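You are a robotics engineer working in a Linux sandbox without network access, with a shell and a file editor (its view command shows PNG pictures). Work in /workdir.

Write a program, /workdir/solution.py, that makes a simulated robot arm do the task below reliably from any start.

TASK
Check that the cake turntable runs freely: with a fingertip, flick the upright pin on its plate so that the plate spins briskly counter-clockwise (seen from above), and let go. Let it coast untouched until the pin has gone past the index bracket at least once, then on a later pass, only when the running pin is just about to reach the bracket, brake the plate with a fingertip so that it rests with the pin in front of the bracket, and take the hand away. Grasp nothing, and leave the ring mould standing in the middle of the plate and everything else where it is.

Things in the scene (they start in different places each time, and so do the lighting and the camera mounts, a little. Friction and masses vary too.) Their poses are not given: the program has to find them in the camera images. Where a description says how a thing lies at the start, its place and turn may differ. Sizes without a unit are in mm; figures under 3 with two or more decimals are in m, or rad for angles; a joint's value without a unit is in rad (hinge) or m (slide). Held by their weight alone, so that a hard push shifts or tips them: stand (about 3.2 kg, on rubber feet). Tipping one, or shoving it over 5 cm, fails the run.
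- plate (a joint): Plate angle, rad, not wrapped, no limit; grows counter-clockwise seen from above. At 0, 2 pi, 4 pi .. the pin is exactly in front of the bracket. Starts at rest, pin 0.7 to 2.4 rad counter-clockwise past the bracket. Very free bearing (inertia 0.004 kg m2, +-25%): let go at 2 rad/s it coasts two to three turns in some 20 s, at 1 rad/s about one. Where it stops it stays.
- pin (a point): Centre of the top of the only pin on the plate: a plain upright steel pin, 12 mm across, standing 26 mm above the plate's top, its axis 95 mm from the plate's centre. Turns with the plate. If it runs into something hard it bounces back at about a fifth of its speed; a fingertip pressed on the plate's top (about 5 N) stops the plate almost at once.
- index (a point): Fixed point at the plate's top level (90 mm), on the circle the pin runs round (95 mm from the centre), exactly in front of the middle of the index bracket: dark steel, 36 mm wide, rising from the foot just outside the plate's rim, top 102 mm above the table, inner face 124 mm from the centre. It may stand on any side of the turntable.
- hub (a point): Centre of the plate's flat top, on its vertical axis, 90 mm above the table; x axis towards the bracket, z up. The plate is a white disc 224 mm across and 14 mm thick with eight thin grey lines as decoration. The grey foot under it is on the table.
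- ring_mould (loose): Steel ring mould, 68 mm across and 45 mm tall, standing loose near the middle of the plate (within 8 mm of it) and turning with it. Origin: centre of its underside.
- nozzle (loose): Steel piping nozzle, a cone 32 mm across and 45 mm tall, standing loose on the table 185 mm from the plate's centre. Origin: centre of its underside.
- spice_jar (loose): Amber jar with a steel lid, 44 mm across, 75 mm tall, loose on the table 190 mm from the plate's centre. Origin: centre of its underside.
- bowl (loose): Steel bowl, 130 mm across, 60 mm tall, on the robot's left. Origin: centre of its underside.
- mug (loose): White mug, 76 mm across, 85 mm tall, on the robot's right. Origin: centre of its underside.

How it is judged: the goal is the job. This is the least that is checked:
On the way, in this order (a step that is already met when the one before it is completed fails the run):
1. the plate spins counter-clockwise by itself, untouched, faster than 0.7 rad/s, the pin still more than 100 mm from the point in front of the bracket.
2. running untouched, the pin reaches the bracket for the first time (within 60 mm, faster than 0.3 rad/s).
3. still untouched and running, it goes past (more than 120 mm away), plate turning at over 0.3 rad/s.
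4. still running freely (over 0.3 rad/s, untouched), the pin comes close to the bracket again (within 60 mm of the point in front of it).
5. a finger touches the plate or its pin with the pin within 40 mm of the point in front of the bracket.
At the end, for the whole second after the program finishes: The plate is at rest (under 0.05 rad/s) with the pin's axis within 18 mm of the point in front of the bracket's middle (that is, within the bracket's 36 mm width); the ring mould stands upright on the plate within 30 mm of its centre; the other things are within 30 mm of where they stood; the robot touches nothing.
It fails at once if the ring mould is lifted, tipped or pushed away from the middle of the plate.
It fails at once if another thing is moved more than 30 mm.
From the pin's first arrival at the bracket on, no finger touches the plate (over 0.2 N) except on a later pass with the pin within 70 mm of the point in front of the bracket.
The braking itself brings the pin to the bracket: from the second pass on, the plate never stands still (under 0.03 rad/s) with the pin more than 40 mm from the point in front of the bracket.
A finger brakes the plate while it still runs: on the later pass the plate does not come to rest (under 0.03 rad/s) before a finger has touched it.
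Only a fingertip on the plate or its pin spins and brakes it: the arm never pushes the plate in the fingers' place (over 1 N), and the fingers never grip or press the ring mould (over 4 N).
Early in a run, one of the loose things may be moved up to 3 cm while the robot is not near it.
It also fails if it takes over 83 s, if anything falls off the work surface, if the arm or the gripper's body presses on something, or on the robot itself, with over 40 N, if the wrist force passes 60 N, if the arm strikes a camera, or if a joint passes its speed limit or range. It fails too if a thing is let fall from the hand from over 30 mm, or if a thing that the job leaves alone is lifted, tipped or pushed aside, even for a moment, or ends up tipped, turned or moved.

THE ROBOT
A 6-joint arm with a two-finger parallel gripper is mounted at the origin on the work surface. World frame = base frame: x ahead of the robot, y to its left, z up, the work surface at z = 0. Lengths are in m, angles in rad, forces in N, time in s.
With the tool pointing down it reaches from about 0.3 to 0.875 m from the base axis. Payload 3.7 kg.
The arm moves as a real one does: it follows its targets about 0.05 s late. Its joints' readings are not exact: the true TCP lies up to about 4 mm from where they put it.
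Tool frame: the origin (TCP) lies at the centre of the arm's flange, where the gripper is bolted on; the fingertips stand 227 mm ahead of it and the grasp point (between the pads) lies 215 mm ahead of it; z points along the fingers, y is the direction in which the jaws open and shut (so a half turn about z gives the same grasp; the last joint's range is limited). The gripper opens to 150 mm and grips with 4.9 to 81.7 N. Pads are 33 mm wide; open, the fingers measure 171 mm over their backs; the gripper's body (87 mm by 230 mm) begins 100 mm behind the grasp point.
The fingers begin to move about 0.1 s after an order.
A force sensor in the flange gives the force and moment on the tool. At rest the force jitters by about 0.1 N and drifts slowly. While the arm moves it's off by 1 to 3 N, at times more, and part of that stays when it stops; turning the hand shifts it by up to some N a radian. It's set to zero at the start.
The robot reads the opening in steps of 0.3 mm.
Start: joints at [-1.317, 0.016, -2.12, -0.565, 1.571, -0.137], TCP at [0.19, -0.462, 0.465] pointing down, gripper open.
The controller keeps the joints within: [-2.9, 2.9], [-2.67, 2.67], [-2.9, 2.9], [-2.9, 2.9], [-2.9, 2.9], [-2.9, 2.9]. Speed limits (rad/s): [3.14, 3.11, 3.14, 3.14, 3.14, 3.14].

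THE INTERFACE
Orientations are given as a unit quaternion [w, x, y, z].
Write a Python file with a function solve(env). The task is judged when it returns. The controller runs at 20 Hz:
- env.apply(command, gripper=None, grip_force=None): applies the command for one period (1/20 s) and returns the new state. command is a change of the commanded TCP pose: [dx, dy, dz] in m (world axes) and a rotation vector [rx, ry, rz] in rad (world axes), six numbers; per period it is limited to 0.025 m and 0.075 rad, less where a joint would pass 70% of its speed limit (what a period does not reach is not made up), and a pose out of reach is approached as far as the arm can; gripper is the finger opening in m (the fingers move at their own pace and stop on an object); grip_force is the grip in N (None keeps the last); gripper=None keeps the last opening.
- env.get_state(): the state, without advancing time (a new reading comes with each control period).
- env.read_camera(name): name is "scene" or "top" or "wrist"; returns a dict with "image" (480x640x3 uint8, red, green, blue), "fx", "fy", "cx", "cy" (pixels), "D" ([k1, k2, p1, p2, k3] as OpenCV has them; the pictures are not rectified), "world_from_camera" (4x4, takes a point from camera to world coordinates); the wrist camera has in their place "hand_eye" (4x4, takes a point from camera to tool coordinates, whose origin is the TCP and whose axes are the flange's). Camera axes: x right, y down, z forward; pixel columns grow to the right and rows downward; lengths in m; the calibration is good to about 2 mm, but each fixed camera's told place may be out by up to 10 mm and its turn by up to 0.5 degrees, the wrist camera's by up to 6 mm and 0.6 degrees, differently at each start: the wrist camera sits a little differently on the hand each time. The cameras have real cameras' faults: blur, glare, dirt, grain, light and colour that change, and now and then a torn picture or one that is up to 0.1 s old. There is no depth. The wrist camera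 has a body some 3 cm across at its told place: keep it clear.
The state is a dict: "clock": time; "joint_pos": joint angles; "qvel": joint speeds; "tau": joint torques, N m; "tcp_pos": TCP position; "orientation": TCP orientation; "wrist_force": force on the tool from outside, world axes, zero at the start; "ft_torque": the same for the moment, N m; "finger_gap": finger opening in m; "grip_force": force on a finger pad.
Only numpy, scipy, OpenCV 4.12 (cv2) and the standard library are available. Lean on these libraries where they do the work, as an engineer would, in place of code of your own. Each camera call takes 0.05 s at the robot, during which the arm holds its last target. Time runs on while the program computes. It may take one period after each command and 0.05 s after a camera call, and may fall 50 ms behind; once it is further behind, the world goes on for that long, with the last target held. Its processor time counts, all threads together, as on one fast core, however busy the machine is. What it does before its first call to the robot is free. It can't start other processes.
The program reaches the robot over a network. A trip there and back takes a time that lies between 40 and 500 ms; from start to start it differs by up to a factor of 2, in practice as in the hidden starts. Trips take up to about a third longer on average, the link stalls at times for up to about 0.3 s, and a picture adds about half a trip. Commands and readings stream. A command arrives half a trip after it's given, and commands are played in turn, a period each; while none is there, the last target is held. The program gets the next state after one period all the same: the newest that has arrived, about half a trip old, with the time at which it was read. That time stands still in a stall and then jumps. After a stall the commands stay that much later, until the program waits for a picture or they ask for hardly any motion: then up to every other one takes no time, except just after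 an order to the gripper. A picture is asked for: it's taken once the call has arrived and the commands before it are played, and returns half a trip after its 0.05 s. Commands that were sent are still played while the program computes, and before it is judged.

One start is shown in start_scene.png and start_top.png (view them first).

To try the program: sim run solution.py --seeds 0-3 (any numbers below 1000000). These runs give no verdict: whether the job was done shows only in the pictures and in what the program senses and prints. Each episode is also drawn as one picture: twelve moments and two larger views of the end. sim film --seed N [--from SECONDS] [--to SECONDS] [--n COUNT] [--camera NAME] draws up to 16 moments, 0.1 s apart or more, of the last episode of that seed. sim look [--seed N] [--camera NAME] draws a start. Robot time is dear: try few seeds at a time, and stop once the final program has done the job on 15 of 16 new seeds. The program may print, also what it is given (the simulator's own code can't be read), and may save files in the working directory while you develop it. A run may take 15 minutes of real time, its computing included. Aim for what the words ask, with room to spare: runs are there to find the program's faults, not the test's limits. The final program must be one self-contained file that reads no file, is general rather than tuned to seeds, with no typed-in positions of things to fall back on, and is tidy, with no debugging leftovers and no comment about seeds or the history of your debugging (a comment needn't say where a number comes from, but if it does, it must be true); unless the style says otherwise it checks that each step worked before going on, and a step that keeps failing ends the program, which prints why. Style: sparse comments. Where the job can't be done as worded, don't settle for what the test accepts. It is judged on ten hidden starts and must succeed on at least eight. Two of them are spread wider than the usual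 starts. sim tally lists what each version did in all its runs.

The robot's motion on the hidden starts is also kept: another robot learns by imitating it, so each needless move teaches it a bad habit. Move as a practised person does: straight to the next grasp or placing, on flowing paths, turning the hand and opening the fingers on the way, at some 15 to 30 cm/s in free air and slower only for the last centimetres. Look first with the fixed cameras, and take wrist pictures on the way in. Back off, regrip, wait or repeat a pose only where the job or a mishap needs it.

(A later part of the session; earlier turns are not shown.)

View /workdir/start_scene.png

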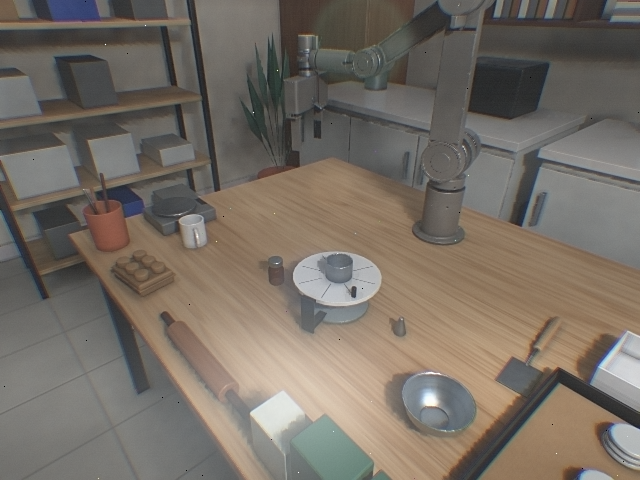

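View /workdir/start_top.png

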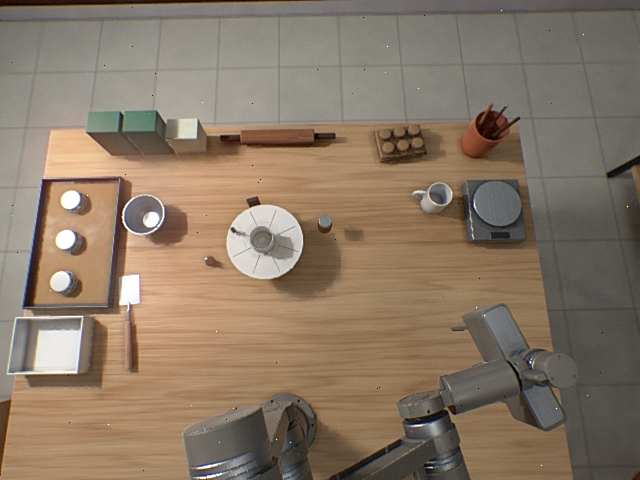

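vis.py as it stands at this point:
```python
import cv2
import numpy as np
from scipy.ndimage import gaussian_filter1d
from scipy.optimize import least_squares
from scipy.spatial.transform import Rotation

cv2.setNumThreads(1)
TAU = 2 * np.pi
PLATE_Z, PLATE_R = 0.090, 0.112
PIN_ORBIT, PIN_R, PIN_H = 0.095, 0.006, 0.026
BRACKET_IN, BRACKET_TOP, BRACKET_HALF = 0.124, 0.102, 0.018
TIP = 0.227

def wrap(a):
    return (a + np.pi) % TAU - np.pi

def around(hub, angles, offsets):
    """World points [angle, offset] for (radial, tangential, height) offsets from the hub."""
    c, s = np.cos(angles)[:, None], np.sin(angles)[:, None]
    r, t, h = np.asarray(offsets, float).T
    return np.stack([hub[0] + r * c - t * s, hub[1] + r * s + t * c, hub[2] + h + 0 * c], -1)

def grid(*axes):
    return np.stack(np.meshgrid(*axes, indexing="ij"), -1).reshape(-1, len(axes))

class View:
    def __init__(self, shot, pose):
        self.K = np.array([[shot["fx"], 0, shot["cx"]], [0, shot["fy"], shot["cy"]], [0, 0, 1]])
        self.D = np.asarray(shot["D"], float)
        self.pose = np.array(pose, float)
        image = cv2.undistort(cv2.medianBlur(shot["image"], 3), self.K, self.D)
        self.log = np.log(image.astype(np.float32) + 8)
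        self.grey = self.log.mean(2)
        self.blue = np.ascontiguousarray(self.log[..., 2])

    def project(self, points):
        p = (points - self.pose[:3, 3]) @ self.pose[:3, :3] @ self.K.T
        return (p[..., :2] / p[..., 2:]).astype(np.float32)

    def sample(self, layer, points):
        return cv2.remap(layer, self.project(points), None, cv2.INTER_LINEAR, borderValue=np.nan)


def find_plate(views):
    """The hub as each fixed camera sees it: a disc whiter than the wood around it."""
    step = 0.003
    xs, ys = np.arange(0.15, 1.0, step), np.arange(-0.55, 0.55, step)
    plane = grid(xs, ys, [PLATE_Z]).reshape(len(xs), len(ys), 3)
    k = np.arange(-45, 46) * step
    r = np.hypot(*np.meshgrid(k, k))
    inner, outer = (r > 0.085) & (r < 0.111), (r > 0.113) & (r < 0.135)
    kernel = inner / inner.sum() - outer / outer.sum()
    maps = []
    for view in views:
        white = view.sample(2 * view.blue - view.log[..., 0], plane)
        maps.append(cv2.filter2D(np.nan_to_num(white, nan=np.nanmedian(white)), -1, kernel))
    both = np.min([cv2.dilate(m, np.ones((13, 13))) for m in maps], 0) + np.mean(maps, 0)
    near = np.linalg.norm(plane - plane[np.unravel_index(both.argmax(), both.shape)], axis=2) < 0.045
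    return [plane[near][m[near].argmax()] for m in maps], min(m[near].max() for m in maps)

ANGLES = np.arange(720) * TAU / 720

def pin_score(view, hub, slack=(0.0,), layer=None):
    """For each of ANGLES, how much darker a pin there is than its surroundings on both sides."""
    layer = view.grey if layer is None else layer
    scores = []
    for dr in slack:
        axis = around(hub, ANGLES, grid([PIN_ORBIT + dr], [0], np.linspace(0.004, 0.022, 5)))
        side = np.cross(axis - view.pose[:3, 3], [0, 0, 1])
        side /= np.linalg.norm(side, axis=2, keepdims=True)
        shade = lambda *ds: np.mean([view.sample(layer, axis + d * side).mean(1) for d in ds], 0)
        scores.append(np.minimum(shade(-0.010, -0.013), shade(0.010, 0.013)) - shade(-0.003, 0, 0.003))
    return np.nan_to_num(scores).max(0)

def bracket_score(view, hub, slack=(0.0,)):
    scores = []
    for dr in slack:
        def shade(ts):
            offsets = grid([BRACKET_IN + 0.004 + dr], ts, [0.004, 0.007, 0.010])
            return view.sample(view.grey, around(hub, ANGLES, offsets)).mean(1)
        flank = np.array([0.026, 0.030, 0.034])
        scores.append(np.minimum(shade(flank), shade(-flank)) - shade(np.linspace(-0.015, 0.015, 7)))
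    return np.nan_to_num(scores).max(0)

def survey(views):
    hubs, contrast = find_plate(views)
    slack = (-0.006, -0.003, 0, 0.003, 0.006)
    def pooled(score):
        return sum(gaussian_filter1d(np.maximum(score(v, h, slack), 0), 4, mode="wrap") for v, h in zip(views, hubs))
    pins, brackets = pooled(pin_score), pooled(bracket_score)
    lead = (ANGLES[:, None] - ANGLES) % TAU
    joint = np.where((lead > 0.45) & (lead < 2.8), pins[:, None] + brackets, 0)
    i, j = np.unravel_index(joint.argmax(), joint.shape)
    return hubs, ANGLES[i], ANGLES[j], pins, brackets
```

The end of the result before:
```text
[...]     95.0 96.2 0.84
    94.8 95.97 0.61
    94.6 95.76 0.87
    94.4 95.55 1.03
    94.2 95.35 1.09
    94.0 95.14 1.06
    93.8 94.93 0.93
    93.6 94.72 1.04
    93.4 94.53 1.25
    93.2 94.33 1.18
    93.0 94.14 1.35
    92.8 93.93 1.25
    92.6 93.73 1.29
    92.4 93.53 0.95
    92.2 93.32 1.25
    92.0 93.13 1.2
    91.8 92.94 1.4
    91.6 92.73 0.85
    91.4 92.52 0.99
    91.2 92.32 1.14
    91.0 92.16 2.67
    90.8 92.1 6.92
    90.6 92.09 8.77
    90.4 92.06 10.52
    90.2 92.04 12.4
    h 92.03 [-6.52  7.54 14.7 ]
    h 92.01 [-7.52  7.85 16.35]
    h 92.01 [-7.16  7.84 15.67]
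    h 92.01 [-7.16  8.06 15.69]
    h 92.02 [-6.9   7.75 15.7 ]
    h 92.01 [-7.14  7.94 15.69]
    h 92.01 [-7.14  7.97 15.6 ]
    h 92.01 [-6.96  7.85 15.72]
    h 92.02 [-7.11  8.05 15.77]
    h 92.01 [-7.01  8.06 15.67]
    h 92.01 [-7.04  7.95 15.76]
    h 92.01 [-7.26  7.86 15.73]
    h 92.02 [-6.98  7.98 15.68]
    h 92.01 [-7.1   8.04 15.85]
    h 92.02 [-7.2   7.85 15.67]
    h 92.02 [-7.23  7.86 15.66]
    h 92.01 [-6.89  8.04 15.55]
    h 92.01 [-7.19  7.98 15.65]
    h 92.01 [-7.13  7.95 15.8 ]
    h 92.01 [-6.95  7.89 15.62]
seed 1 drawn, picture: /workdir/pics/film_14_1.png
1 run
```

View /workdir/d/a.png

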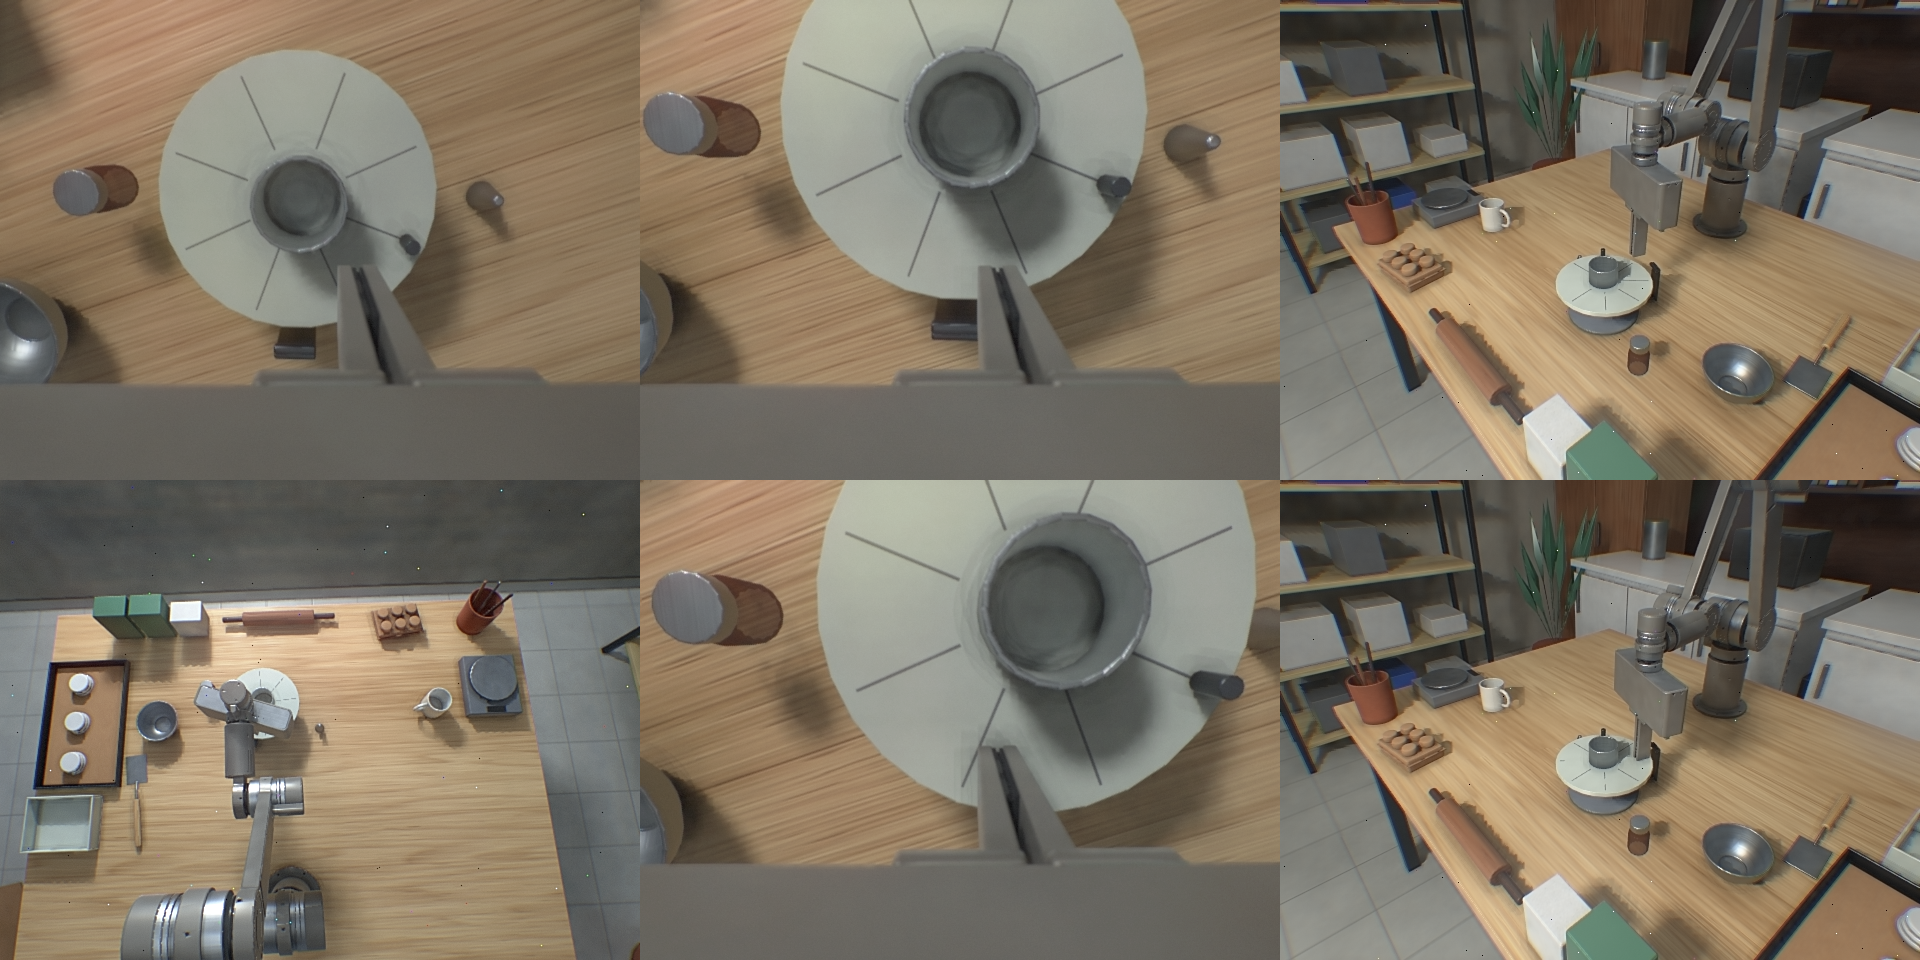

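```bash
cd /workdir; cat > t2.py <<'E'
from vis import *
import pickle,glob
O=[pickle.load(open(f,'rb'))['wrist'] for f in sorted(glob.glob('d/p*.pkl'))]
rows=[]
for o in (O[3],O[11]):
    v=View(o,o['hand_eye'])
    im=cv2.resize((cv2.undistort(o['image'],v.K,v.D)*1.4).clip(0,255).astype(np.uint8)[:,:,::-1],None,fx=3,fy=3,interpolation=cv2.INTER_CUBIC)
    P=np.r_[grid([-.0165,.0165],[-.075,.075],[.227,.2,.17]),grid([.0165],[-.0855,.0855],[.227,.2,.17]),grid([.0435],[-.05,0,.05],[.115])]
    for q in v.project(P): cv2.circle(im,tuple((q*3+1.5).astype(int)),2,(0,0,255),-1)
    rows.append(im[720:1260,330:1920])
cv2.imwrite('d/a.png',np.vstack(rows))
E
python3 t2.py
```

View /workdir/d/a.png

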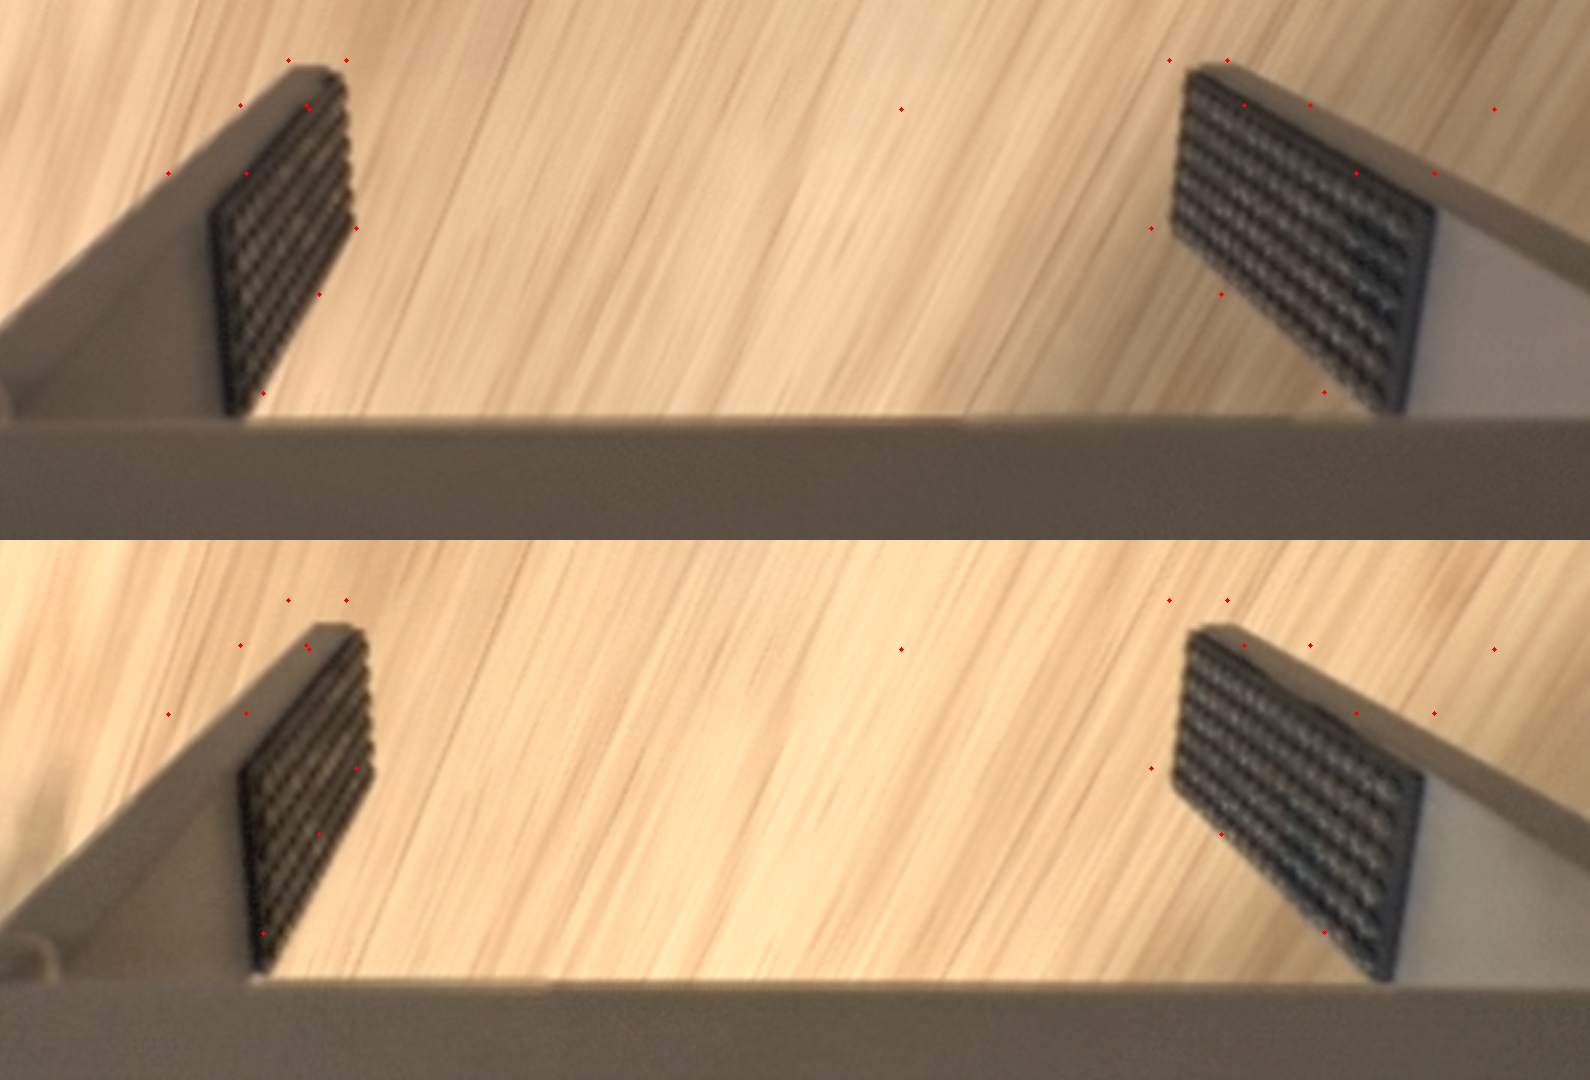

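```bash
cd /workdir; python3 - <<'E'
s=open('vis.py').read()
s=s.replace("        self.grey =","        self.level = image.astype(np.float32).mean(2)\n        self.grey =")
s+='''
def find_edges(layer, pixels, normals, reach):
    """Where the layer rises most steeply along each normal, within reach pixels; and how steeply."""
    ds = np.arange(-reach - 2, reach + 2.1, 0.25)
    line = (pixels[:, None] + ds[:, None] * normals[:, None]).astype(np.float32)
    profile = cv2.remap(layer, line, None, cv2.INTER_LINEAR, borderValue=np.nan)
    rise = np.nan_to_num(gaussian_filter1d(profile, 4, axis=1, order=1, mode="nearest"))[:, 8:-8]
    return pixels + ds[8:-8][rise.argmax(1), None] * normals, rise.max(1) * 4

def unit(v):
    return v / np.linalg.norm(v, axis=-1, keepdims=True)
'''
open('vis.py','w').write(s)
E
cat > t3.py <<'E'
from vis import *
import pickle,glob
O=[pickle.load(open(f,'rb'))['wrist'] for f in sorted(glob.glob('d/p*.pkl'))]
V=[View(o,o['hand_eye']) for o in O]; H=O[0]['hand_eye']
def model(m):
    yin,xr,xf,yb,k,bx,bz=m*1e-3; P=[];N=[]
    for s in(-1,1):
        for a,b,out,n in(([-.013,yin,TIP],[.012,yin,TIP],[0,-1,0],14),([-xr,yin,.222],[-xr,yin,.18],[-1,0,0],14),([xf,.078,TIP],[xf,.081,TIP],[1,0,0],4),([xf,yb+k*.04,.223],[xf,yb+k*.67,.16],[0,1,0],20)):
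            P.append(np.linspace(a,b,n)*[1,s,1]);N.append(np.tile(np.r_[np.subtract(b,a)*[1,s,1],np.array(out)*[1,s,1]],(n,1)))
    P.append(np.linspace([bx,-.04,bz],[bx,.01,bz],14));N.append(np.tile([0,1,0,1,0,0],(14,1)))
    return np.vstack(P),np.vstack(N)
def pose(x):
    T=H.copy();T[:3,3]+=x[:3]*1e-3;T[:3,:3]=Rotation.from_rotvec(x[3:]*1e-3).as_matrix()@H[:3,:3];return T
def proj(v,P):
    p=(P-v.pose[:3,3])@v.pose[:3,:3]@v.K.T; return p[:,:2]/p[:,2:]
m=np.array([75,16.5,16.5,82.3,60,0,0.]);
# body edge guess
v=V[0]; d=H[:3,:3]@np.array([0,(388-v.K[1,2])/v.K[1,1],1]); m[5]=43.5; m[6]=(H[2,3]+(.0435-H[0,3])/d[0]*d[2])*1e3;print(m)
m[4]=6
X=np.zeros((12,6))
for it,reach in enumerate((14,10,5,3,3)):
    obs=[];P,N=model(m)
    for v,x in zip(V,X):
        v.pose=pose(x);p=proj(v,P);t=unit(proj(v,P+1e-3*unit(N[:,:3]))-p);n=t[:,::-1]*[1,-1];n*=np.sign(((proj(v,P+1e-3*N[:,3:])-p)*n).sum(1))[:,None]
        e,st=find_edges(v.level,p,n,reach+(16 if it==0 else 0));obs.append((e,n))
    def res(z):
        P,_=model(np.r_[z[:7]]);r=[]
        for v,x,(e,n) in zip(V,z[7:].reshape(-1,6),obs):
            v.pose=pose(x);r+=[((proj(v,P)-e)*n).sum(1),x/[3,3,3,5,5,5]*.5]
        return np.concatenate(r+[(z[[0,1,2,5]]-[75,16.5,16.5,43.5])*[1,1,1,.1]])
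    z=least_squares(res,np.r_[m,X.ravel()],loss='soft_l1',f_scale=.5);m=z.x[:7];X=z.x[7:].reshape(-1,6)
    print(m.round(2),np.median(abs(z.fun)))
print(X.round(1),X.mean(0).round(1),X.std(0).round(1),np.linalg.norm(X[:,:3],axis=1).round(1),np.linalg.norm(X[:,3:],axis=1).round(1))
print(z.fun[:-4].reshape(12,-1).mean(0).round(1))
E
python3 t3.py
```

```text
[75.         16.5        16.5        82.3        60.         43.5
 66.69815665]
[ 75.57  15.55  15.76  84.9    3.07  23.07 103.14] 0.24035219580557077
[75.64 15.82 15.69 84.79  2.83 25.62 98.81] 0.1642609199686038
[75.66 15.83 15.68 84.83  2.81 25.41 99.09] 0.21620630871877056
[75.67 15.86 15.65 84.84  2.82 25.18 99.44] 0.22800627622613043
[75.67 15.87 15.65 84.82  2.86 25.23 99.38] 0.228360600414354
[[ 2.7 -3.6  2.2 -7.1  0.8  4.4]
 [ 1.3  2.7  1.5 -1.9  2.9  2.3]
 [ 3.7 -1.9 -0.1  4.7 -1.  -5.8]
 [-1.1 -1.1  2.9 -1.2  1.8  1.5]
 [-2.5 -1.2 -4.1 -2.1  3.2  5.7]
 [-5.  -1.8 -2.   4.8  0.9 -3.5]
 [-0.7 -2.9  5.  -1.4  3.2  2.5]
 [-1.2  1.4  1.7  3.1  5.7  6.2]
 [ 0.7  2.   1.8  8.3  1.3 -4.1]
 [ 0.1 -3.2  2.8  3.3 -6.2 -0.7]
 [ 2.5  2.7 -2.3 -2.4  0.5  3.7]
 [ 3.7 -1.9 -1.5  8.   2.1 -1.7]] [ 0.3 -0.7  0.6  1.3  1.3  0.9] [2.5 2.2 2.6 4.5 2.8 3.8] [5.  3.3 4.2 3.3 5.  5.7 5.9 2.5 2.8 4.2 4.4 4.4] [8.4 4.1 7.5 2.6 6.8 6.  4.3 9.  9.3 7.  4.5 8.5]
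[-0.2  0.3 -0.4  0.4 -0.3 -0.3  0.4 -0.5  0.2 -0.1 -0.5  0.5 -0.4 -0.1
  0.2  0.1  0.2  0.2  0.2  0.1  0.1 -0.   0.1  0.1  0.1 -0.  -0.1 -0.1
  1.5  0.2 -0.1 -0.1 -0.  -0.  -0.1 -0.  -0.1 -0.  -0.  -0.  -0.   0.
  0.   0.   0.1  0.1  0.2 -0.  -0.   0.   0.   0.  -0.1  0.2 -0.   0.1
  0.1 -0.1  0.1 -0.1  0.   0.1 -0.1  0.2 -0.1  0.  -0.2 -0.   0.1  0.1
  0.2 -0.1  0.   0.3  0.1  0.  -0.1  0.1  0.2  0.2  1.3 -0.3 -0.4 -0.4
  0.   0.   0.   0.   0.   0.1 -0.   0.   0.  -0.  -0.   0.  -0.   0.
 -0.  -0.  -0.  -0.1 -0.1 -0.1  0.   0.1  0.2  0.1  0.3  0.2 -0.2 -0.1
 -0.  -0.1  0.  -0.  -0.2 -0.1  0.1 -0.1  0.1  0.1  0.1  0.1]
```

```bash
cd /workdir; cat > solution.py <<'E'
"""Flick the cake turntable, let it coast past the bracket, and brake it there on the next pass.

The closed fingers are the fingertip. They brake by pressing on the plate just beyond the pin's
resting place, so that they also stop the pin if the link delays the press.
"""
import cv2
import numpy as np
from scipy.ndimage import gaussian_filter1d
from scipy.optimize import brentq, least_squares
from scipy.spatial.transform import Rotation

cv2.setNumThreads(1)

DT = 0.05
TAU = 2 * np.pi
UP = np.array([0.0, 0.0, 1.0])
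ANGLES = np.arange(720) * TAU / 720

PLATE_Z, PLATE_R = 0.090, 0.112
ORBIT = 0.095
BRACKET_R, BRACKET_H, BRACKET_HALF = 0.124, 0.012, 0.018
DRY, VISCOUS = 0.05, 0.06  # typical bearing: deceleration = DRY + VISCOUS * speed

TIP = 0.227
STANDOFF = 0.016  # fingertip's centre to the axis of a pin touching a finger's back
WRIST_RANGE = 2.8
SPEED, TURN_RATE = 0.28, 1.35
SERVO_LAG = 0.05

LOOK_H, FLICK_H, WATCH_H, SKIM_H = 0.100, 0.010, 0.062, 0.007  # fingertip above the plate
BACKSTOP = 0.09  # how far past the bracket's middle the pin would meet the finger, rad
DROP_TIME, PRESS_SPEED, PRESS_DEPTH = 0.6, 0.018, 0.0007
BRAKE_TIME = DROP_TIME + SKIM_H / PRESS_SPEED
PRESS_FORCE = 4.0


class Failure(Exception):
    pass


# Geometry

def wrap(angle):
    return (angle + np.pi) % TAU - np.pi


def unit(v):
    return v / np.linalg.norm(v, axis=-1, keepdims=True)


def heading(angle):
    return np.array([np.cos(angle), np.sin(angle), 0.0])


def grid(*axes):
    return np.stack(np.meshgrid(*axes, indexing="ij"), -1).reshape(-1, len(axes))


def around(hub, angles, offsets):
    """Points [angle, offset] for (radial, tangential, upward) offsets from the hub."""
    c, s = np.cos(angles)[:, None], np.sin(angles)[:, None]
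    r, t, h = np.asarray(offsets, float).T
    return hub + np.stack([r * c - t * s, r * s + t * c, h + 0 * c], -1)


def ease(u):
    u = np.clip(u, 0, 1)
    return u * u * (3 - 2 * u)


def cruise(t, rise, fall_at, fall):
    """Distance covered by time t at unit speed, with smooth ramps up and down."""
    def ramp(t, length):
        u = np.clip(t / length, 0, 1)
        return length * u ** 3 * (1 - u / 2) + np.maximum(t - length, 0)
    return ramp(t, rise) - ramp(t - fall_at, fall)


def travel(t, distance, turn):
    """Progress (0..1) at time t of a free-air move, and its duration."""
    ramp = 0.5
    span = max(distance / SPEED, abs(turn) / TURN_RATE, ramp)
    return cruise(t, ramp, span, ramp) / span, span + ramp


# Vision

class View:
    """An undistorted picture with the pose it was taken from."""

    def __init__(self, shot, pose):
        self.K = np.array([[shot["fx"], 0, shot["cx"]], [0, shot["fy"], shot["cy"]], [0, 0, 1]])
        self.pose = pose
        image = cv2.medianBlur(shot["image"], 3)
        self.rgb = cv2.undistort(image, self.K, np.asarray(shot["D"], float)).astype(np.float32)
        self.level = cv2.transform(self.rgb, np.full((1, 3), 1 / 3))
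        self.blue = self.rgb[..., 2].copy()
        self.shade = np.log(self.level + 8)

    def project(self, points, pose=None):
        pose = self.pose if pose is None else pose
        p = (points - pose[:3, 3]) @ pose[:3, :3] @ self.K.T
        return p[..., :2] / p[..., 2:]

    def sample(self, layer, points):
        return read_pixels(layer, self.project(points))

    def mask_hand(self, hand_eye):
        fingers = self.project(grid([-0.018, 0.018], [-0.012, 0.012], [0.1, TIP + 0.002]), hand_eye)
        body_row = int(self.project(np.array([0.030, 0, 0.099]), hand_eye)[1])
        mask = np.zeros(self.level.shape, np.uint8)
        cv2.fillConvexPoly(mask, cv2.convexHull(fingers.astype(np.int32)), 1)
        mask[body_row:] = 1
        for layer in (self.level, self.blue, self.shade):
            layer[mask > 0] = np.nan


def read_pixels(layer, pixels):
    return cv2.remap(layer, pixels.astype(np.float32), None, cv2.INTER_LINEAR, borderValue=np.nan)


def find_edges(layer, pixels, normals, reach):
    """The steepest rise within reach pixels along each normal, and whether there is one."""
    steps = np.arange(-reach - 2, reach + 2.1, 0.25)
    profile = read_pixels(layer, pixels[:, None] + steps[:, None] * normals[:, None])
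    rise = np.nan_to_num(gaussian_filter1d(profile, 4, axis=1, order=1, mode="nearest"))[:, 8:-8]
    return pixels + steps[8:-8][rise.argmax(1), None] * normals, rise.max(1) > 0.4


def hand_outline():
    """Points on the open hand's silhouette in the tool frame, with edge and outward directions."""
    edges = [([0.0252, -0.04, 0.0994], [0.0252, 0.01, 0.0994], [1, 0, 0], 14)]
    for a, b, out, count in (
            ([-0.013, 0.0757, TIP], [0.012, 0.0757, TIP], [0, -1, 0], 14),
            ([-0.0159, 0.0757, 0.222], [-0.0159, 0.0757, 0.18], [-1, 0, 0], 14),
            ([0.01565, 0.079, TIP], [0.01565, 0.081, TIP], [1, 0, 0], 4),
            ([0.01565, 0.0849, 0.223], [0.01565, 0.0867, 0.16], [0, 1, 0], 20)):
        edges += [(*(np.array([a, b, out]) * [1, side, 1]), count) for side in (-1, 1)]
    return (np.vstack([np.linspace(a, b, n) for a, b, _, n in edges]),
            np.vstack([[unit(np.subtract(b, a))] * n for a, b, _, n in edges]),
            np.vstack([[out] * n for _, _, out, n in edges]))


def calibrate_wrist(shot):
    """The wrist camera's true mount, from the outline of the open hand. None if it does not fit."""
    told = np.array(shot["hand_eye"])
    view = View(shot, told)
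    points, along, outward = hand_outline()
    spread = np.array([0.003] * 3 + [0.005] * 3)

    def mount(x):
        pose = told.copy()
        pose[:3, 3] += x[:3] * spread[:3]
        pose[:3, :3] = Rotation.from_rotvec(x[3:] * spread[3:]).as_matrix() @ told[:3, :3]
        return pose

    pixels = view.project(points)
    normals = unit(view.project(points + 1e-3 * along) - pixels)[:, ::-1] * [1, -1]
    normals *= np.sign(((view.project(points + 1e-3 * outward) - pixels) * normals).sum(1))[:, None]
    x = np.zeros(6)
    for reach in (28, 10, 5, 3):
        edges, ok = find_edges(view.level, view.project(points, mount(x)), normals, reach)

        def miss(x):
            return ((view.project(points, mount(x)) - edges) * normals).sum(1)[ok]
        x = least_squares(lambda x: np.r_[miss(x), x / 2], x, loss="soft_l1", f_scale=0.5).x
    fits = np.sum(abs(miss(x)) < 1) > 0.7 * len(points) and abs(x).max() < 3
    return mount(x) if fits else None


def find_plate(views):
    """The hub as each fixed camera sees it: the centre of a disc whiter than the wood around it."""
    step = 0.003
    xs, ys = np.arange(0.15, 1.0, step), np.arange(-0.55, 0.55, step)
    plane = grid(xs, ys, [PLATE_Z]).reshape(len(xs), len(ys), 3)
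    k = np.arange(-45, 46) * step
    r = np.hypot(*np.meshgrid(k, k)) - PLATE_R
    inner, outer = (r > -0.027) & (r < -0.001), (r > 0.001) & (r < 0.023)
    kernel = inner / inner.sum() - outer / outer.sum()
    maps = []
    for view in views:
        white = view.sample(np.log((view.blue + 8) ** 2 / (view.rgb[..., 0] + 8)), plane)
        maps.append(cv2.filter2D(np.nan_to_num(white, nan=np.nanmedian(white)), -1, kernel))
    agreed = np.min([cv2.dilate(m, np.ones((13, 13))) for m in maps], 0) + np.mean(maps, 0)
    near = np.linalg.norm(plane - plane.reshape(-1, 3)[agreed.argmax()], axis=2) < 0.045
    return [plane[near][m[near].argmax()] for m in maps]


def fit_rim(view, hub, reaches):
    """The hub in three dimensions, from the plate's rim in a wrist picture. None if it does not fit."""
    spokes = around(np.zeros(3), ANGLES[::4], [[PLATE_R, 0, 0]])[:, 0]
    for reach in reaches:
        pixels = view.project(hub + spokes)
        normals = unit(view.project(hub + 0.99 * spokes) - pixels)
        edges, ok = find_edges(view.blue, pixels, normals, reach)
        if ok.sum() < 60:
            return None

        def miss(hub):
            return ((view.project(hub + spokes) - edges) * normals).sum(1)[ok]
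        hub = least_squares(miss, hub, loss="soft_l1", f_scale=0.5, x_scale=1e-3).x
    return hub if np.sum(abs(miss(hub)) < 1) > max(60, 0.7 * ok.sum()) else None


def pin_score(view, hub, radial=0.0):
    """For each of ANGLES, how much darker a pin there is than what lies on both sides of it."""
    axis = around(hub, ANGLES, grid([ORBIT + radial], [0], np.linspace(0.004, 0.022, 5)))
    side = unit(np.cross(axis - view.pose[:3, 3], UP))

    def shade(*shifts):
        return np.mean([view.sample(view.shade, axis + d * side).mean(1) for d in shifts], 0)
    flanks = np.minimum(shade(-0.010, -0.013), shade(0.010, 0.013))
    return np.nan_to_num(flanks - shade(-0.003, 0, 0.003)).clip(0)


def bracket_score(view, hub, radial=0.0):
    """For each of ANGLES, how much darker a bracket there is than what lies on both sides of it."""
    def shade(across):
        offsets = grid([BRACKET_R + 0.004 + radial], across, [0.004, 0.007, 0.010])
        return view.sample(view.shade, around(hub, ANGLES, offsets)).mean(1)
    flank = BRACKET_HALF + np.array([0.008, 0.012, 0.016])
    flanks = np.minimum(shade(flank), shade(-flank))
    return np.nan_to_num(flanks - shade(np.linspace(-0.015, 0.015, 7))).clip(0)


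def peak(score, guess=0.0, within=np.pi):
    """Angle (unwrapped to the guess) and height of the highest peak near the guess."""
    offset = wrap(ANGLES - guess)
    score = gaussian_filter1d(score, 2, mode="wrap") * (abs(offset) <= within)
    return guess + offset[score.argmax()], score.max()


def find_pin(view, hub, guess=0.0, within=np.pi):
    """The pin's angle in a wrist picture, or None."""
    axis = around(hub, ANGLES, grid([ORBIT - 0.002, ORBIT + 0.002], [0], [0.004, 0.013, 0.022]))
    angle, height = peak(pin_score(view, hub), guess, within)
    if height < 0.2:
        return None
    shade = view.sample(view.shade, axis).mean(1)
    return peak(np.nan_to_num(np.nanmax(shade) - shade), angle, 0.06)[0]


def find_bracket(views, hub, guess):
    """The bracket's angle from its two side edges in wrist pictures, or None."""
    face = [[BRACKET_R, 0, h] for h in np.linspace(-0.012, 0.010, 6)]
    top = [[BRACKET_R + r, 0, BRACKET_H] for r in (0.002, 0.004, 0.006)]

    def step(view, side):
        outer, inner = (around(hub, ANGLES, np.add(face + top, [0, side * (BRACKET_HALF + d), 0]))
                        for d in (0.0015, -0.0015))
        return (view.sample(view.shade, outer) - view.sample(view.shade, inner)).mean(1)
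    left, right = (np.nan_to_num(np.mean([step(v, side) for v in views], 0)).clip(0) for side in (-1, 1))
    angle, height = peak(np.sqrt(left * right), guess, 0.25)
    return angle if height > 0.08 else None


def survey(views):
    """Hub, pin angle and bracket angle from the fixed cameras. None if one is not to be seen."""
    hubs = find_plate(views)

    def pooled(score):
        best = [np.max([score(view, hub, r) for r in np.linspace(-0.006, 0.006, 5)], 0)
                for view, hub in zip(views, hubs)]
        return gaussian_filter1d(np.sum(best, 0), 4, mode="wrap")
    pins, brackets = pooled(pin_score), pooled(bracket_score)
    lead = (ANGLES[:, None] - ANGLES) % TAU
    both = np.where((lead > 0.45) & (lead < 2.8), pins[:, None] + brackets, 0)
    i, j = np.unravel_index(both.argmax(), both.shape)
    if min(pins[i], brackets[j]) < 0.3:
        return None
    return np.mean(hubs, 0), ANGLES[j] + lead[i, j], ANGLES[j]


# The coasting plate

def coast(t, speed, drag):
    """Angle turned and speed left t after letting go, with drag times the typical friction."""
    rate, floor = VISCOUS * drag, DRY / VISCOUS
    t = np.minimum(t, np.log1p(speed / floor) / rate)
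    left = (speed + floor) * np.exp(-rate * t) - floor
    return (speed - left) / rate - floor * t, left


def flick_speed(distance):
    """A speed that carries even a stiff bearing over the distance with some to spare."""
    t = np.arange(0, 30, 0.01)
    return brentq(lambda speed: np.interp(distance, *coast(t, speed, 1.45)) - 0.45, 1.0, 4.0)


class Spin:
    """The pin's unwrapped angle over time, fitted to sightings."""

    def __init__(self, time, angle, speed):
        self.time, self.start = time, angle
        self.params = np.array([angle, speed, 1.0])
        self.sightings = []
        self.support = 0

    def add(self, time, angle):
        self.sightings.append((time - self.time, angle))
        t, seen = np.array(self.sightings).T
        trials = grid(np.arange(0.3, 3.5, 0.02), np.linspace(0.6, 1.6, 6))
        error = wrap(self.start + coast(t, trials[:, :1], trials[:, 1:])[0] - seen)
        cost = np.minimum(error ** 2, 0.4 ** 2).sum(1) + 0.01 * (trials[:, 0] - self.params[1]) ** 2

        def miss(p):
            return wrap(p[0] + coast(t, p[1], p[2])[0] - seen)
        self.params = least_squares(
            lambda p: np.r_[miss(p) / 0.025, (p[0] - self.start) / 0.3, (p[2] - 1) / 0.3],
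            np.r_[self.start, trials[cost.argmin()]], loss="soft_l1",
            bounds=([-np.inf, 0.1, 0.2], [np.inf, 5, 4])).x
        self.support = np.sum(abs(miss(self.params)) < 0.08)

    def arrival(self, angle):
        """When the pin reaches the angle, and how fast; where it stops if it falls short."""
        t = np.arange(0, 60, 0.02)
        turned, speed = coast(t, *self.params[1:])
        n = max(np.sum(speed > 1e-6), 2)
        return tuple(np.interp(angle - self.params[0], turned[:n], y[:n]) for y in (self.time + t, speed))


# The robot

class Robot:
    """Steers the fingertip, pointing down; yaw is the unwrapped heading of the tool's x axis."""

    def __init__(self, env):
        self.env = env
        self.state = env.get_state()
        self.tcp = np.array(self.state["tcp_pos"])
        self.rotation = Rotation.from_quat(self.state["orientation"], scalar_first=True)
        self.tip = self.tcp - TIP * UP
        base, *_, wrist = self.state["joint_pos"]
        self.yaw = base - wrist
        self.side_offset = self.tcp @ heading(base + np.pi / 2)
        self.clock = self.state["clock"]
        self.calls = []
        self.hand_eye = None

    @property
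    def trip(self):
        return max((np.median(self.calls) - DT) / 1.5, 0.0)

    @property
    def due(self):
        """When the arm will be at the next target given."""
        return self.clock + self.trip + DT + SERVO_LAG

    @property
    def felt_tip(self):
        return np.array(self.state["tcp_pos"]) - TIP * UP

    def step(self, tip, yaw=None, gripper=None):
        self.tip, self.yaw = tip, self.yaw if yaw is None else yaw
        tcp, rotation = tip + TIP * UP, Rotation.from_euler("ZX", [self.yaw, np.pi])
        command = np.r_[tcp - self.tcp, (rotation * self.rotation.inv()).as_rotvec()]
        self.state = self.env.apply(command, gripper=gripper)
        self.tcp, self.rotation = tcp, rotation
        self.clock = max(self.clock + DT, self.state["clock"])

    def move(self, tip, yaw, gripper=None):
        start, start_yaw = self.tip, self.yaw
        size = np.linalg.norm(tip - start), yaw - start_yaw
        for t in np.arange(DT, travel(0, *size)[1] + DT, DT):
            u = travel(t, *size)[0]
            self.step(start + u * (tip - start), start_yaw + u * (yaw - start_yaw), gripper)
            gripper = None

    def shoot(self, camera):
        asked = self.clock
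        shot = self.env.read_camera(camera)
        self.state = self.env.get_state()
        self.clock = self.state["clock"]
        self.calls.append(self.clock - asked)
        return shot

    def look(self):
        shot = self.shoot("wrist")
        tool = np.eye(4)
        tool[:3, :3] = Rotation.from_quat(self.state["orientation"], scalar_first=True).as_matrix()
        tool[:3, 3] = self.state["tcp_pos"]
        view = View(shot, tool @ self.hand_eye)
        view.mask_hand(self.hand_eye)
        return view

    def reachable_yaw(self, tip, yaw):
        base = np.arctan2(tip[1], tip[0]) - np.arcsin(self.side_offset / np.hypot(tip[0], tip[1]))
        return np.clip(yaw, base - WRIST_RANGE, base + WRIST_RANGE)


# The job

def attempt(what, action, tries=4):
    for _ in range(tries):
        result = action()
        if result is not None:
            return result
    raise Failure(f"could not {what}")


def plan_yaws(robot, hub, pin, bracket):
    """Yaws for the flick (a finger's back to the pin) and the brake (camera over the plate)."""
    def options(angle, ideals):
        yaws = robot.reachable_yaw(hub + ORBIT * heading(angle), ideals)
        return [(y, abs(y - ideal)) for y, ideal in zip(yaws, ideals) if abs(y - ideal) < 0.5]
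    stroke = pin + 0.25
    flicks = options(stroke, wrap(stroke) + np.pi * np.arange(-2, 3))
    brakes = options(bracket + 0.3, wrap(bracket + np.pi) + TAU * np.arange(-1, 2))
    return min((0.6 * abs(f - robot.yaw) + abs(b - f) + 8 * f_off + 4 * b_off, f, b)
               for f, f_off in flicks for b, b_off in brakes)[1:]


def flick_point(hub, pin, yaw, angle):
    """Where the fingertip pushes a pin that started at pin and is now at angle."""
    push = heading(yaw + np.pi / 2)
    push *= np.sign(push @ heading(pin + np.pi / 2))
    return hub + ORBIT * heading(angle) - STANDOFF * push


def brake_point(hub, bracket, yaw):
    stop = hub + ORBIT * heading(bracket + BACKSTOP)
    return stop + STANDOFF * heading(yaw - np.pi / 2) + 0.006 * heading(yaw)


def watch_point(hub, bracket, yaw):
    """Above the braking place, with the bracket in sight beside the fingers."""
    beside = hub + BRACKET_R * heading(bracket) + 0.038 * heading(yaw - np.pi / 2)
    return beside + 0.035 * heading(yaw) + WATCH_H * UP


def approach(robot, hub, pin, yaw):
    """Close the fingers on the way to the pin, and measure hub and pin from above it."""
    above = flick_point(hub, pin, yaw, pin - 0.09) - 0.02 * heading(yaw) + LOOK_H * UP
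    robot.move(above, yaw, gripper=0.0)

    def measure():
        view = robot.look()
        centre = fit_rim(view, hub, (30, 8, 3))
        if centre is None or abs(centre[2] - PLATE_Z) > 0.012:
            return None
        angle = find_pin(view, centre, pin, 0.3)
        return None if angle is None else (centre, angle)
    measured = attempt("see the plate and its pin from the wrist", measure)
    if robot.state["finger_gap"] > 0.004:
        raise Failure("the fingers did not close")
    return measured


def flick(robot, hub, pin, bracket, watch_yaw):
    """Drop behind the pin, sweep it along its circle, and swing up and over to the bracket."""
    drop, rise, sweep, fall, lift = 0.8, 0.2, 0.35, 0.2, 0.45
    speed = flick_speed(bracket + 2 * TAU - pin - 0.45)
    start, yaw, first = robot.tip, robot.yaw, pin - 0.09

    def stroke(t):
        return flick_point(hub, pin, yaw, first + speed * cruise(t, rise, sweep, fall))
    down = stroke(0) + FLICK_H * UP - start
    across = watch_point(hub, bracket, watch_yaw) - WATCH_H * UP - stroke(sweep + fall)
    size = np.linalg.norm(across), watch_yaw - yaw
    leave = sweep + fall
    spin = Spin(robot.due - DT + drop + sweep, first + speed * cruise(sweep, rise, sweep, fall), speed)
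    for t in np.arange(DT - drop, leave + travel(0, *size)[1] + DT, DT):
        u = travel(t - leave, *size)[0]
        tip = start + down * ease([(t + drop) / (0.6 * drop)] * 2 + [(t + drop) / drop])
        tip += stroke(t) - stroke(0) + (WATCH_H - FLICK_H) * ease((t - sweep) / lift) * UP + u * across
        robot.step(tip, yaw + u * (watch_yaw - yaw))
    return spin


def watch(robot, spin, hub, bracket):
    """Follow the pin until it is time to brake. Returns the hub, the bracket and the pin's arrival."""
    hubs, views, lap = [], [], 2
    index = None
    while True:
        view = robot.look()
        centre = fit_rim(view, hub, (8, 3)) if len(hubs) < 9 else None
        if centre is not None:
            hubs.append(centre)
            views.append(view)
            hub = np.median(hubs, 0)
            if len(hubs) % 3 == 0:
                index = find_bracket(views[-3:], hub, bracket) or index
        angle = find_pin(view, hub)
        if angle is not None:
            spin.add(robot.clock - DT, angle)

        arrival, speed = spin.arrival((bracket if index is None else index) + lap * TAU)
        spare = arrival - BRAKE_TIME - robot.due
        known = spin.support >= 6 and index is not None
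        if spare > DT + 1.5 * robot.trip + 0.1:
            continue
        if speed < 0.3:
            raise Failure("the plate is too slow to reach the bracket again" if known
                          else "could not follow the pin or see the bracket")
        if known and spare > -0.35:
            print(f"flicked to {spin.params[1]:.2f} rad/s; braking on pass {lap} at {speed:.2f} rad/s")
            return hub, index, arrival
        lap += 1


def brake(robot, hub, bracket, arrival):
    """Land the fingertip on the plate as the pin arrives, and hold until the plate stands."""
    start = robot.tip
    target = brake_point(hub, bracket, robot.yaw) - (robot.felt_tip - start) * [1, 1, 0]
    while robot.due < arrival - BRAKE_TIME:
        robot.step(start)
    begin = robot.due - DT
    skim = max(arrival - SKIM_H / PRESS_SPEED, begin + 0.35)
    extra = WATCH_H - SKIM_H - PRESS_SPEED * (skim - begin)
    free, t = [], begin
    while True:
        t += DT
        u = ease((t - begin) / (skim - begin))
        height = WATCH_H - PRESS_SPEED * (t - begin) - extra * u
        if height < -PRESS_DEPTH:
            height = -PRESS_DEPTH + 0.25 * (height + PRESS_DEPTH)
        if height < -0.006:
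            raise Failure("the fingertip did not find the plate")
        tip = start + (target - start) * u
        tip[2] = hub[2] + height
        robot.step(tip)
        force = robot.state["wrist_force"][2]
        if robot.felt_tip[2] > hub[2] + 0.004 or not free:
            free.append(force)
        elif force - np.median(free[-5:]) > PRESS_FORCE:
            break
    for _ in range(4):
        robot.step(tip)


def withdraw(robot):
    """Unload the plate gently so as not to turn it, then rise, veering away from the pin."""
    for _ in range(int((robot.felt_tip[2] - robot.tip[2] + 0.0005) / 0.0004) + 1):
        robot.step(robot.tip + 0.0004 * UP)
    start, away = robot.tip, 0.015 * heading(robot.yaw - np.pi / 2)
    for u in ease(np.linspace(0, 1, 17)[1:]):
        robot.step(start + u * LOOK_H * UP + u * u * away)


def confirm(robot, hub, bracket):
    def offset():
        angle = find_pin(robot.look(), hub, bracket)
        return None if angle is None else ORBIT * (angle - bracket)
    miss = attempt("see where the pin stopped", offset)
    if abs(miss) > BRACKET_HALF:
        raise Failure(f"the pin stopped {miss * 1000:+.0f} mm from the bracket's middle")
    print(f"done: the pin rests {miss * 1000:+.1f} mm from the bracket's middle")


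def solve(env):
    robot = Robot(env)

    def fixed_views():
        shots = [robot.shoot("top"), robot.shoot("scene")]
        return [View(shot, np.array(shot["world_from_camera"])) for shot in shots]
    try:
        hub, pin, bracket = attempt("find the turntable", lambda: survey(fixed_views()))
        robot.hand_eye = attempt("calibrate the wrist camera", lambda: calibrate_wrist(robot.shoot("wrist")))
        flick_yaw, brake_yaw = plan_yaws(robot, hub, pin, bracket)
        hub, pin = approach(robot, hub, pin, flick_yaw)
        spin = flick(robot, hub, pin, bracket, brake_yaw)
        hub, bracket, arrival = watch(robot, spin, hub, bracket)
        try:
            brake(robot, hub, bracket, arrival)
        finally:
            withdraw(robot)
        confirm(robot, hub, bracket)
    except Failure as failure:
        print(f"gave up: {failure}")
E
cat > rec.py <<'E'

import pickle as _pk, glob as _gl
_solve=solve; _R={'ev':[],'dbg':{}}
class _Env:
    def __init__(s,e): s.e=e
    def get_state(s): return s.e.get_state()
    def apply(s,c,**k):
        st=s.e.apply(c,**k); _R['ev'].append(('a',np.array(c),st)); return st
    def read_camera(s,n):
        c=s.e.read_camera(n); _R['ev'].append((n,c,s.e.get_state())); return c
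def _hook(name):
    f=globals()[name]
    def g(*a,**k):
        d=_R['dbg'][name]={'i0':len(_R['ev']),'args':[x for x in a if isinstance(x,(float,np.ndarray))]}
        if isinstance(a[0],Robot): d['he']=a[0].hand_eye; d['tip']=a[0].tip; d['trip']=a[0].trip
        r=f(*a,**k); d['ret']=r.__dict__ if isinstance(r,Spin) else r; d['i1']=len(_R['ev']); return r
    globals()[name]=g
for _n in 'survey plan_yaws approach flick watch brake withdraw confirm'.split(): _hook(_n)
def solve(env):
    _R['s0']=env.get_state()
    try: _solve(_Env(env))
    finally:
        import time
        n='d/r%d.pkl'%(time.time_ns()//10**8%10**8); print(n); _pk.dump(_R,open(n,'wb'))
E
cat > t4.py <<'E'
from solution import *
import pickle,glob,time
for f in sorted(glob.glob('d/p*.pkl')):
    o=pickle.load(open(f,'rb'));t=time.time()
    h=calibrate_wrist(o['wrist']);t1=time.time()
    print(((h-o['wrist']['hand_eye'])[:3,3]*1e3).round(1),round(t1-t,3),survey([View(o[n],o[n]['world_from_camera']) for n in('top','scene')]))
print(flick_speed(11.4),flick_speed(9.7))
o=pickle.load(open('d/m00.pkl','rb'));S=o['shots'];he=calibrate_wrist(S[2][1]);hub,p,b=o['est']
for n,c,st in S[3:]:
    if n!='wrist':continue
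    T=np.eye(4);T[:3,:3]=Rotation.from_quat(st['orientation'],scalar_first=True).as_matrix();T[:3,3]=st['tcp_pos'];t=time.time()
    v=View(c,T@he);v.mask_hand(he);h=fit_rim(v,hub,(30,8,3));print(h,find_pin(v,h),find_bracket([v],h,b),p,b,time.time()-t)
E
python3 t4.py
```

```text
[ 2.8 -3.5  2.1] 0.019 (array([0.525, 0.053, 0.09 ]), np.float64(5.3930673886624785), np.float64(3.2812189937493397))
[1.4 2.8 1.4] 0.017 (array([0.5745, 0.0785, 0.09  ]), np.float64(3.9968039870670142), np.float64(2.8099800957108703))
[ 3.8 -1.7 -0.2] 0.018 (array([ 0.5895, -0.1375,  0.09  ]), np.float64(5.480333851262194), np.float64(3.726277953007894))
[-1.1 -1.2  2.9] 0.017 (array([ 0.6225, -0.0535,  0.09  ]), np.float64(1.361356816555577), np.float64(0.5148721293383272))
[-2.4 -1.2 -4.2] 0.016 (array([ 0.561, -0.001,  0.09 ]), np.float64(5.419247327442394), np.float64(3.6739180754480634))
[-5.  -2.1 -2. ] 0.016 (array([0.444 , 0.0815, 0.09  ]), np.float64(5.742133239061344), np.float64(4.948008429403924))
[-0.6 -3.1  5. ] 0.018 (array([ 0.6135, -0.0355,  0.09  ]), np.float64(7.880161572754398), np.float64(5.489060497522166))
[-1.1  1.5  1.6] 0.016 (array([0.54 , 0.212, 0.09 ]), np.float64(5.811946409141117), np.float64(4.633849164044944))
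[0.7 2.  1.7] 0.017 (array([0.519 , 0.1625, 0.09  ]), np.float64(3.9618974020271276), np.float64(1.7976891295541593))
[ 0.2 -3.2  2.7] 0.019 (array([0.5865, 0.0485, 0.09  ]), np.float64(3.639011490408177), np.float64(1.7540558982543013))
[ 2.6  2.5 -2.3] 0.018 (array([ 0.531 , -0.1255,  0.09  ]), np.float64(5.654866776461628), np.float64(4.101523742186674))
[ 3.8 -1.8 -1.6] 0.02 (array([ 0.543 , -0.0655,  0.09  ]), np.float64(4.319689898685966), np.float64(3.3423055175691405))
2.142758460535464 1.9343617556957513
[0.57441684 0.07060011 0.08992089] -2.2863813201125716 2.7838001569309556 3.9968039870670142 2.8099800957108703 0.015147686004638672
[0.57412564 0.07030358 0.08998784] -2.2863813201125716 2.7838001569309556 3.9968039870670142 2.8099800957108703 0.016466617584228516
[0.57409169 0.0702494  0.08996898] -2.2863813201125716 2.7838001569309556 3.9968039870670142 2.8099800957108703 0.014374256134033203
[0.57429028 0.07005431 0.09026143] -2.2951079663725427 None 3.9968039870670142 2.8099800957108703 0.015504121780395508
[0.57401963 0.07017362 0.09024598] -2.2951079663725427 None 3.9968039870670142 2.8099800957108703 0.014379739761352539
[0.57403929 0.07020953 0.0902254 ] -2.3038346126325147 None 3.9968039870670142 2.8099800957108703 0.015774965286254883
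```

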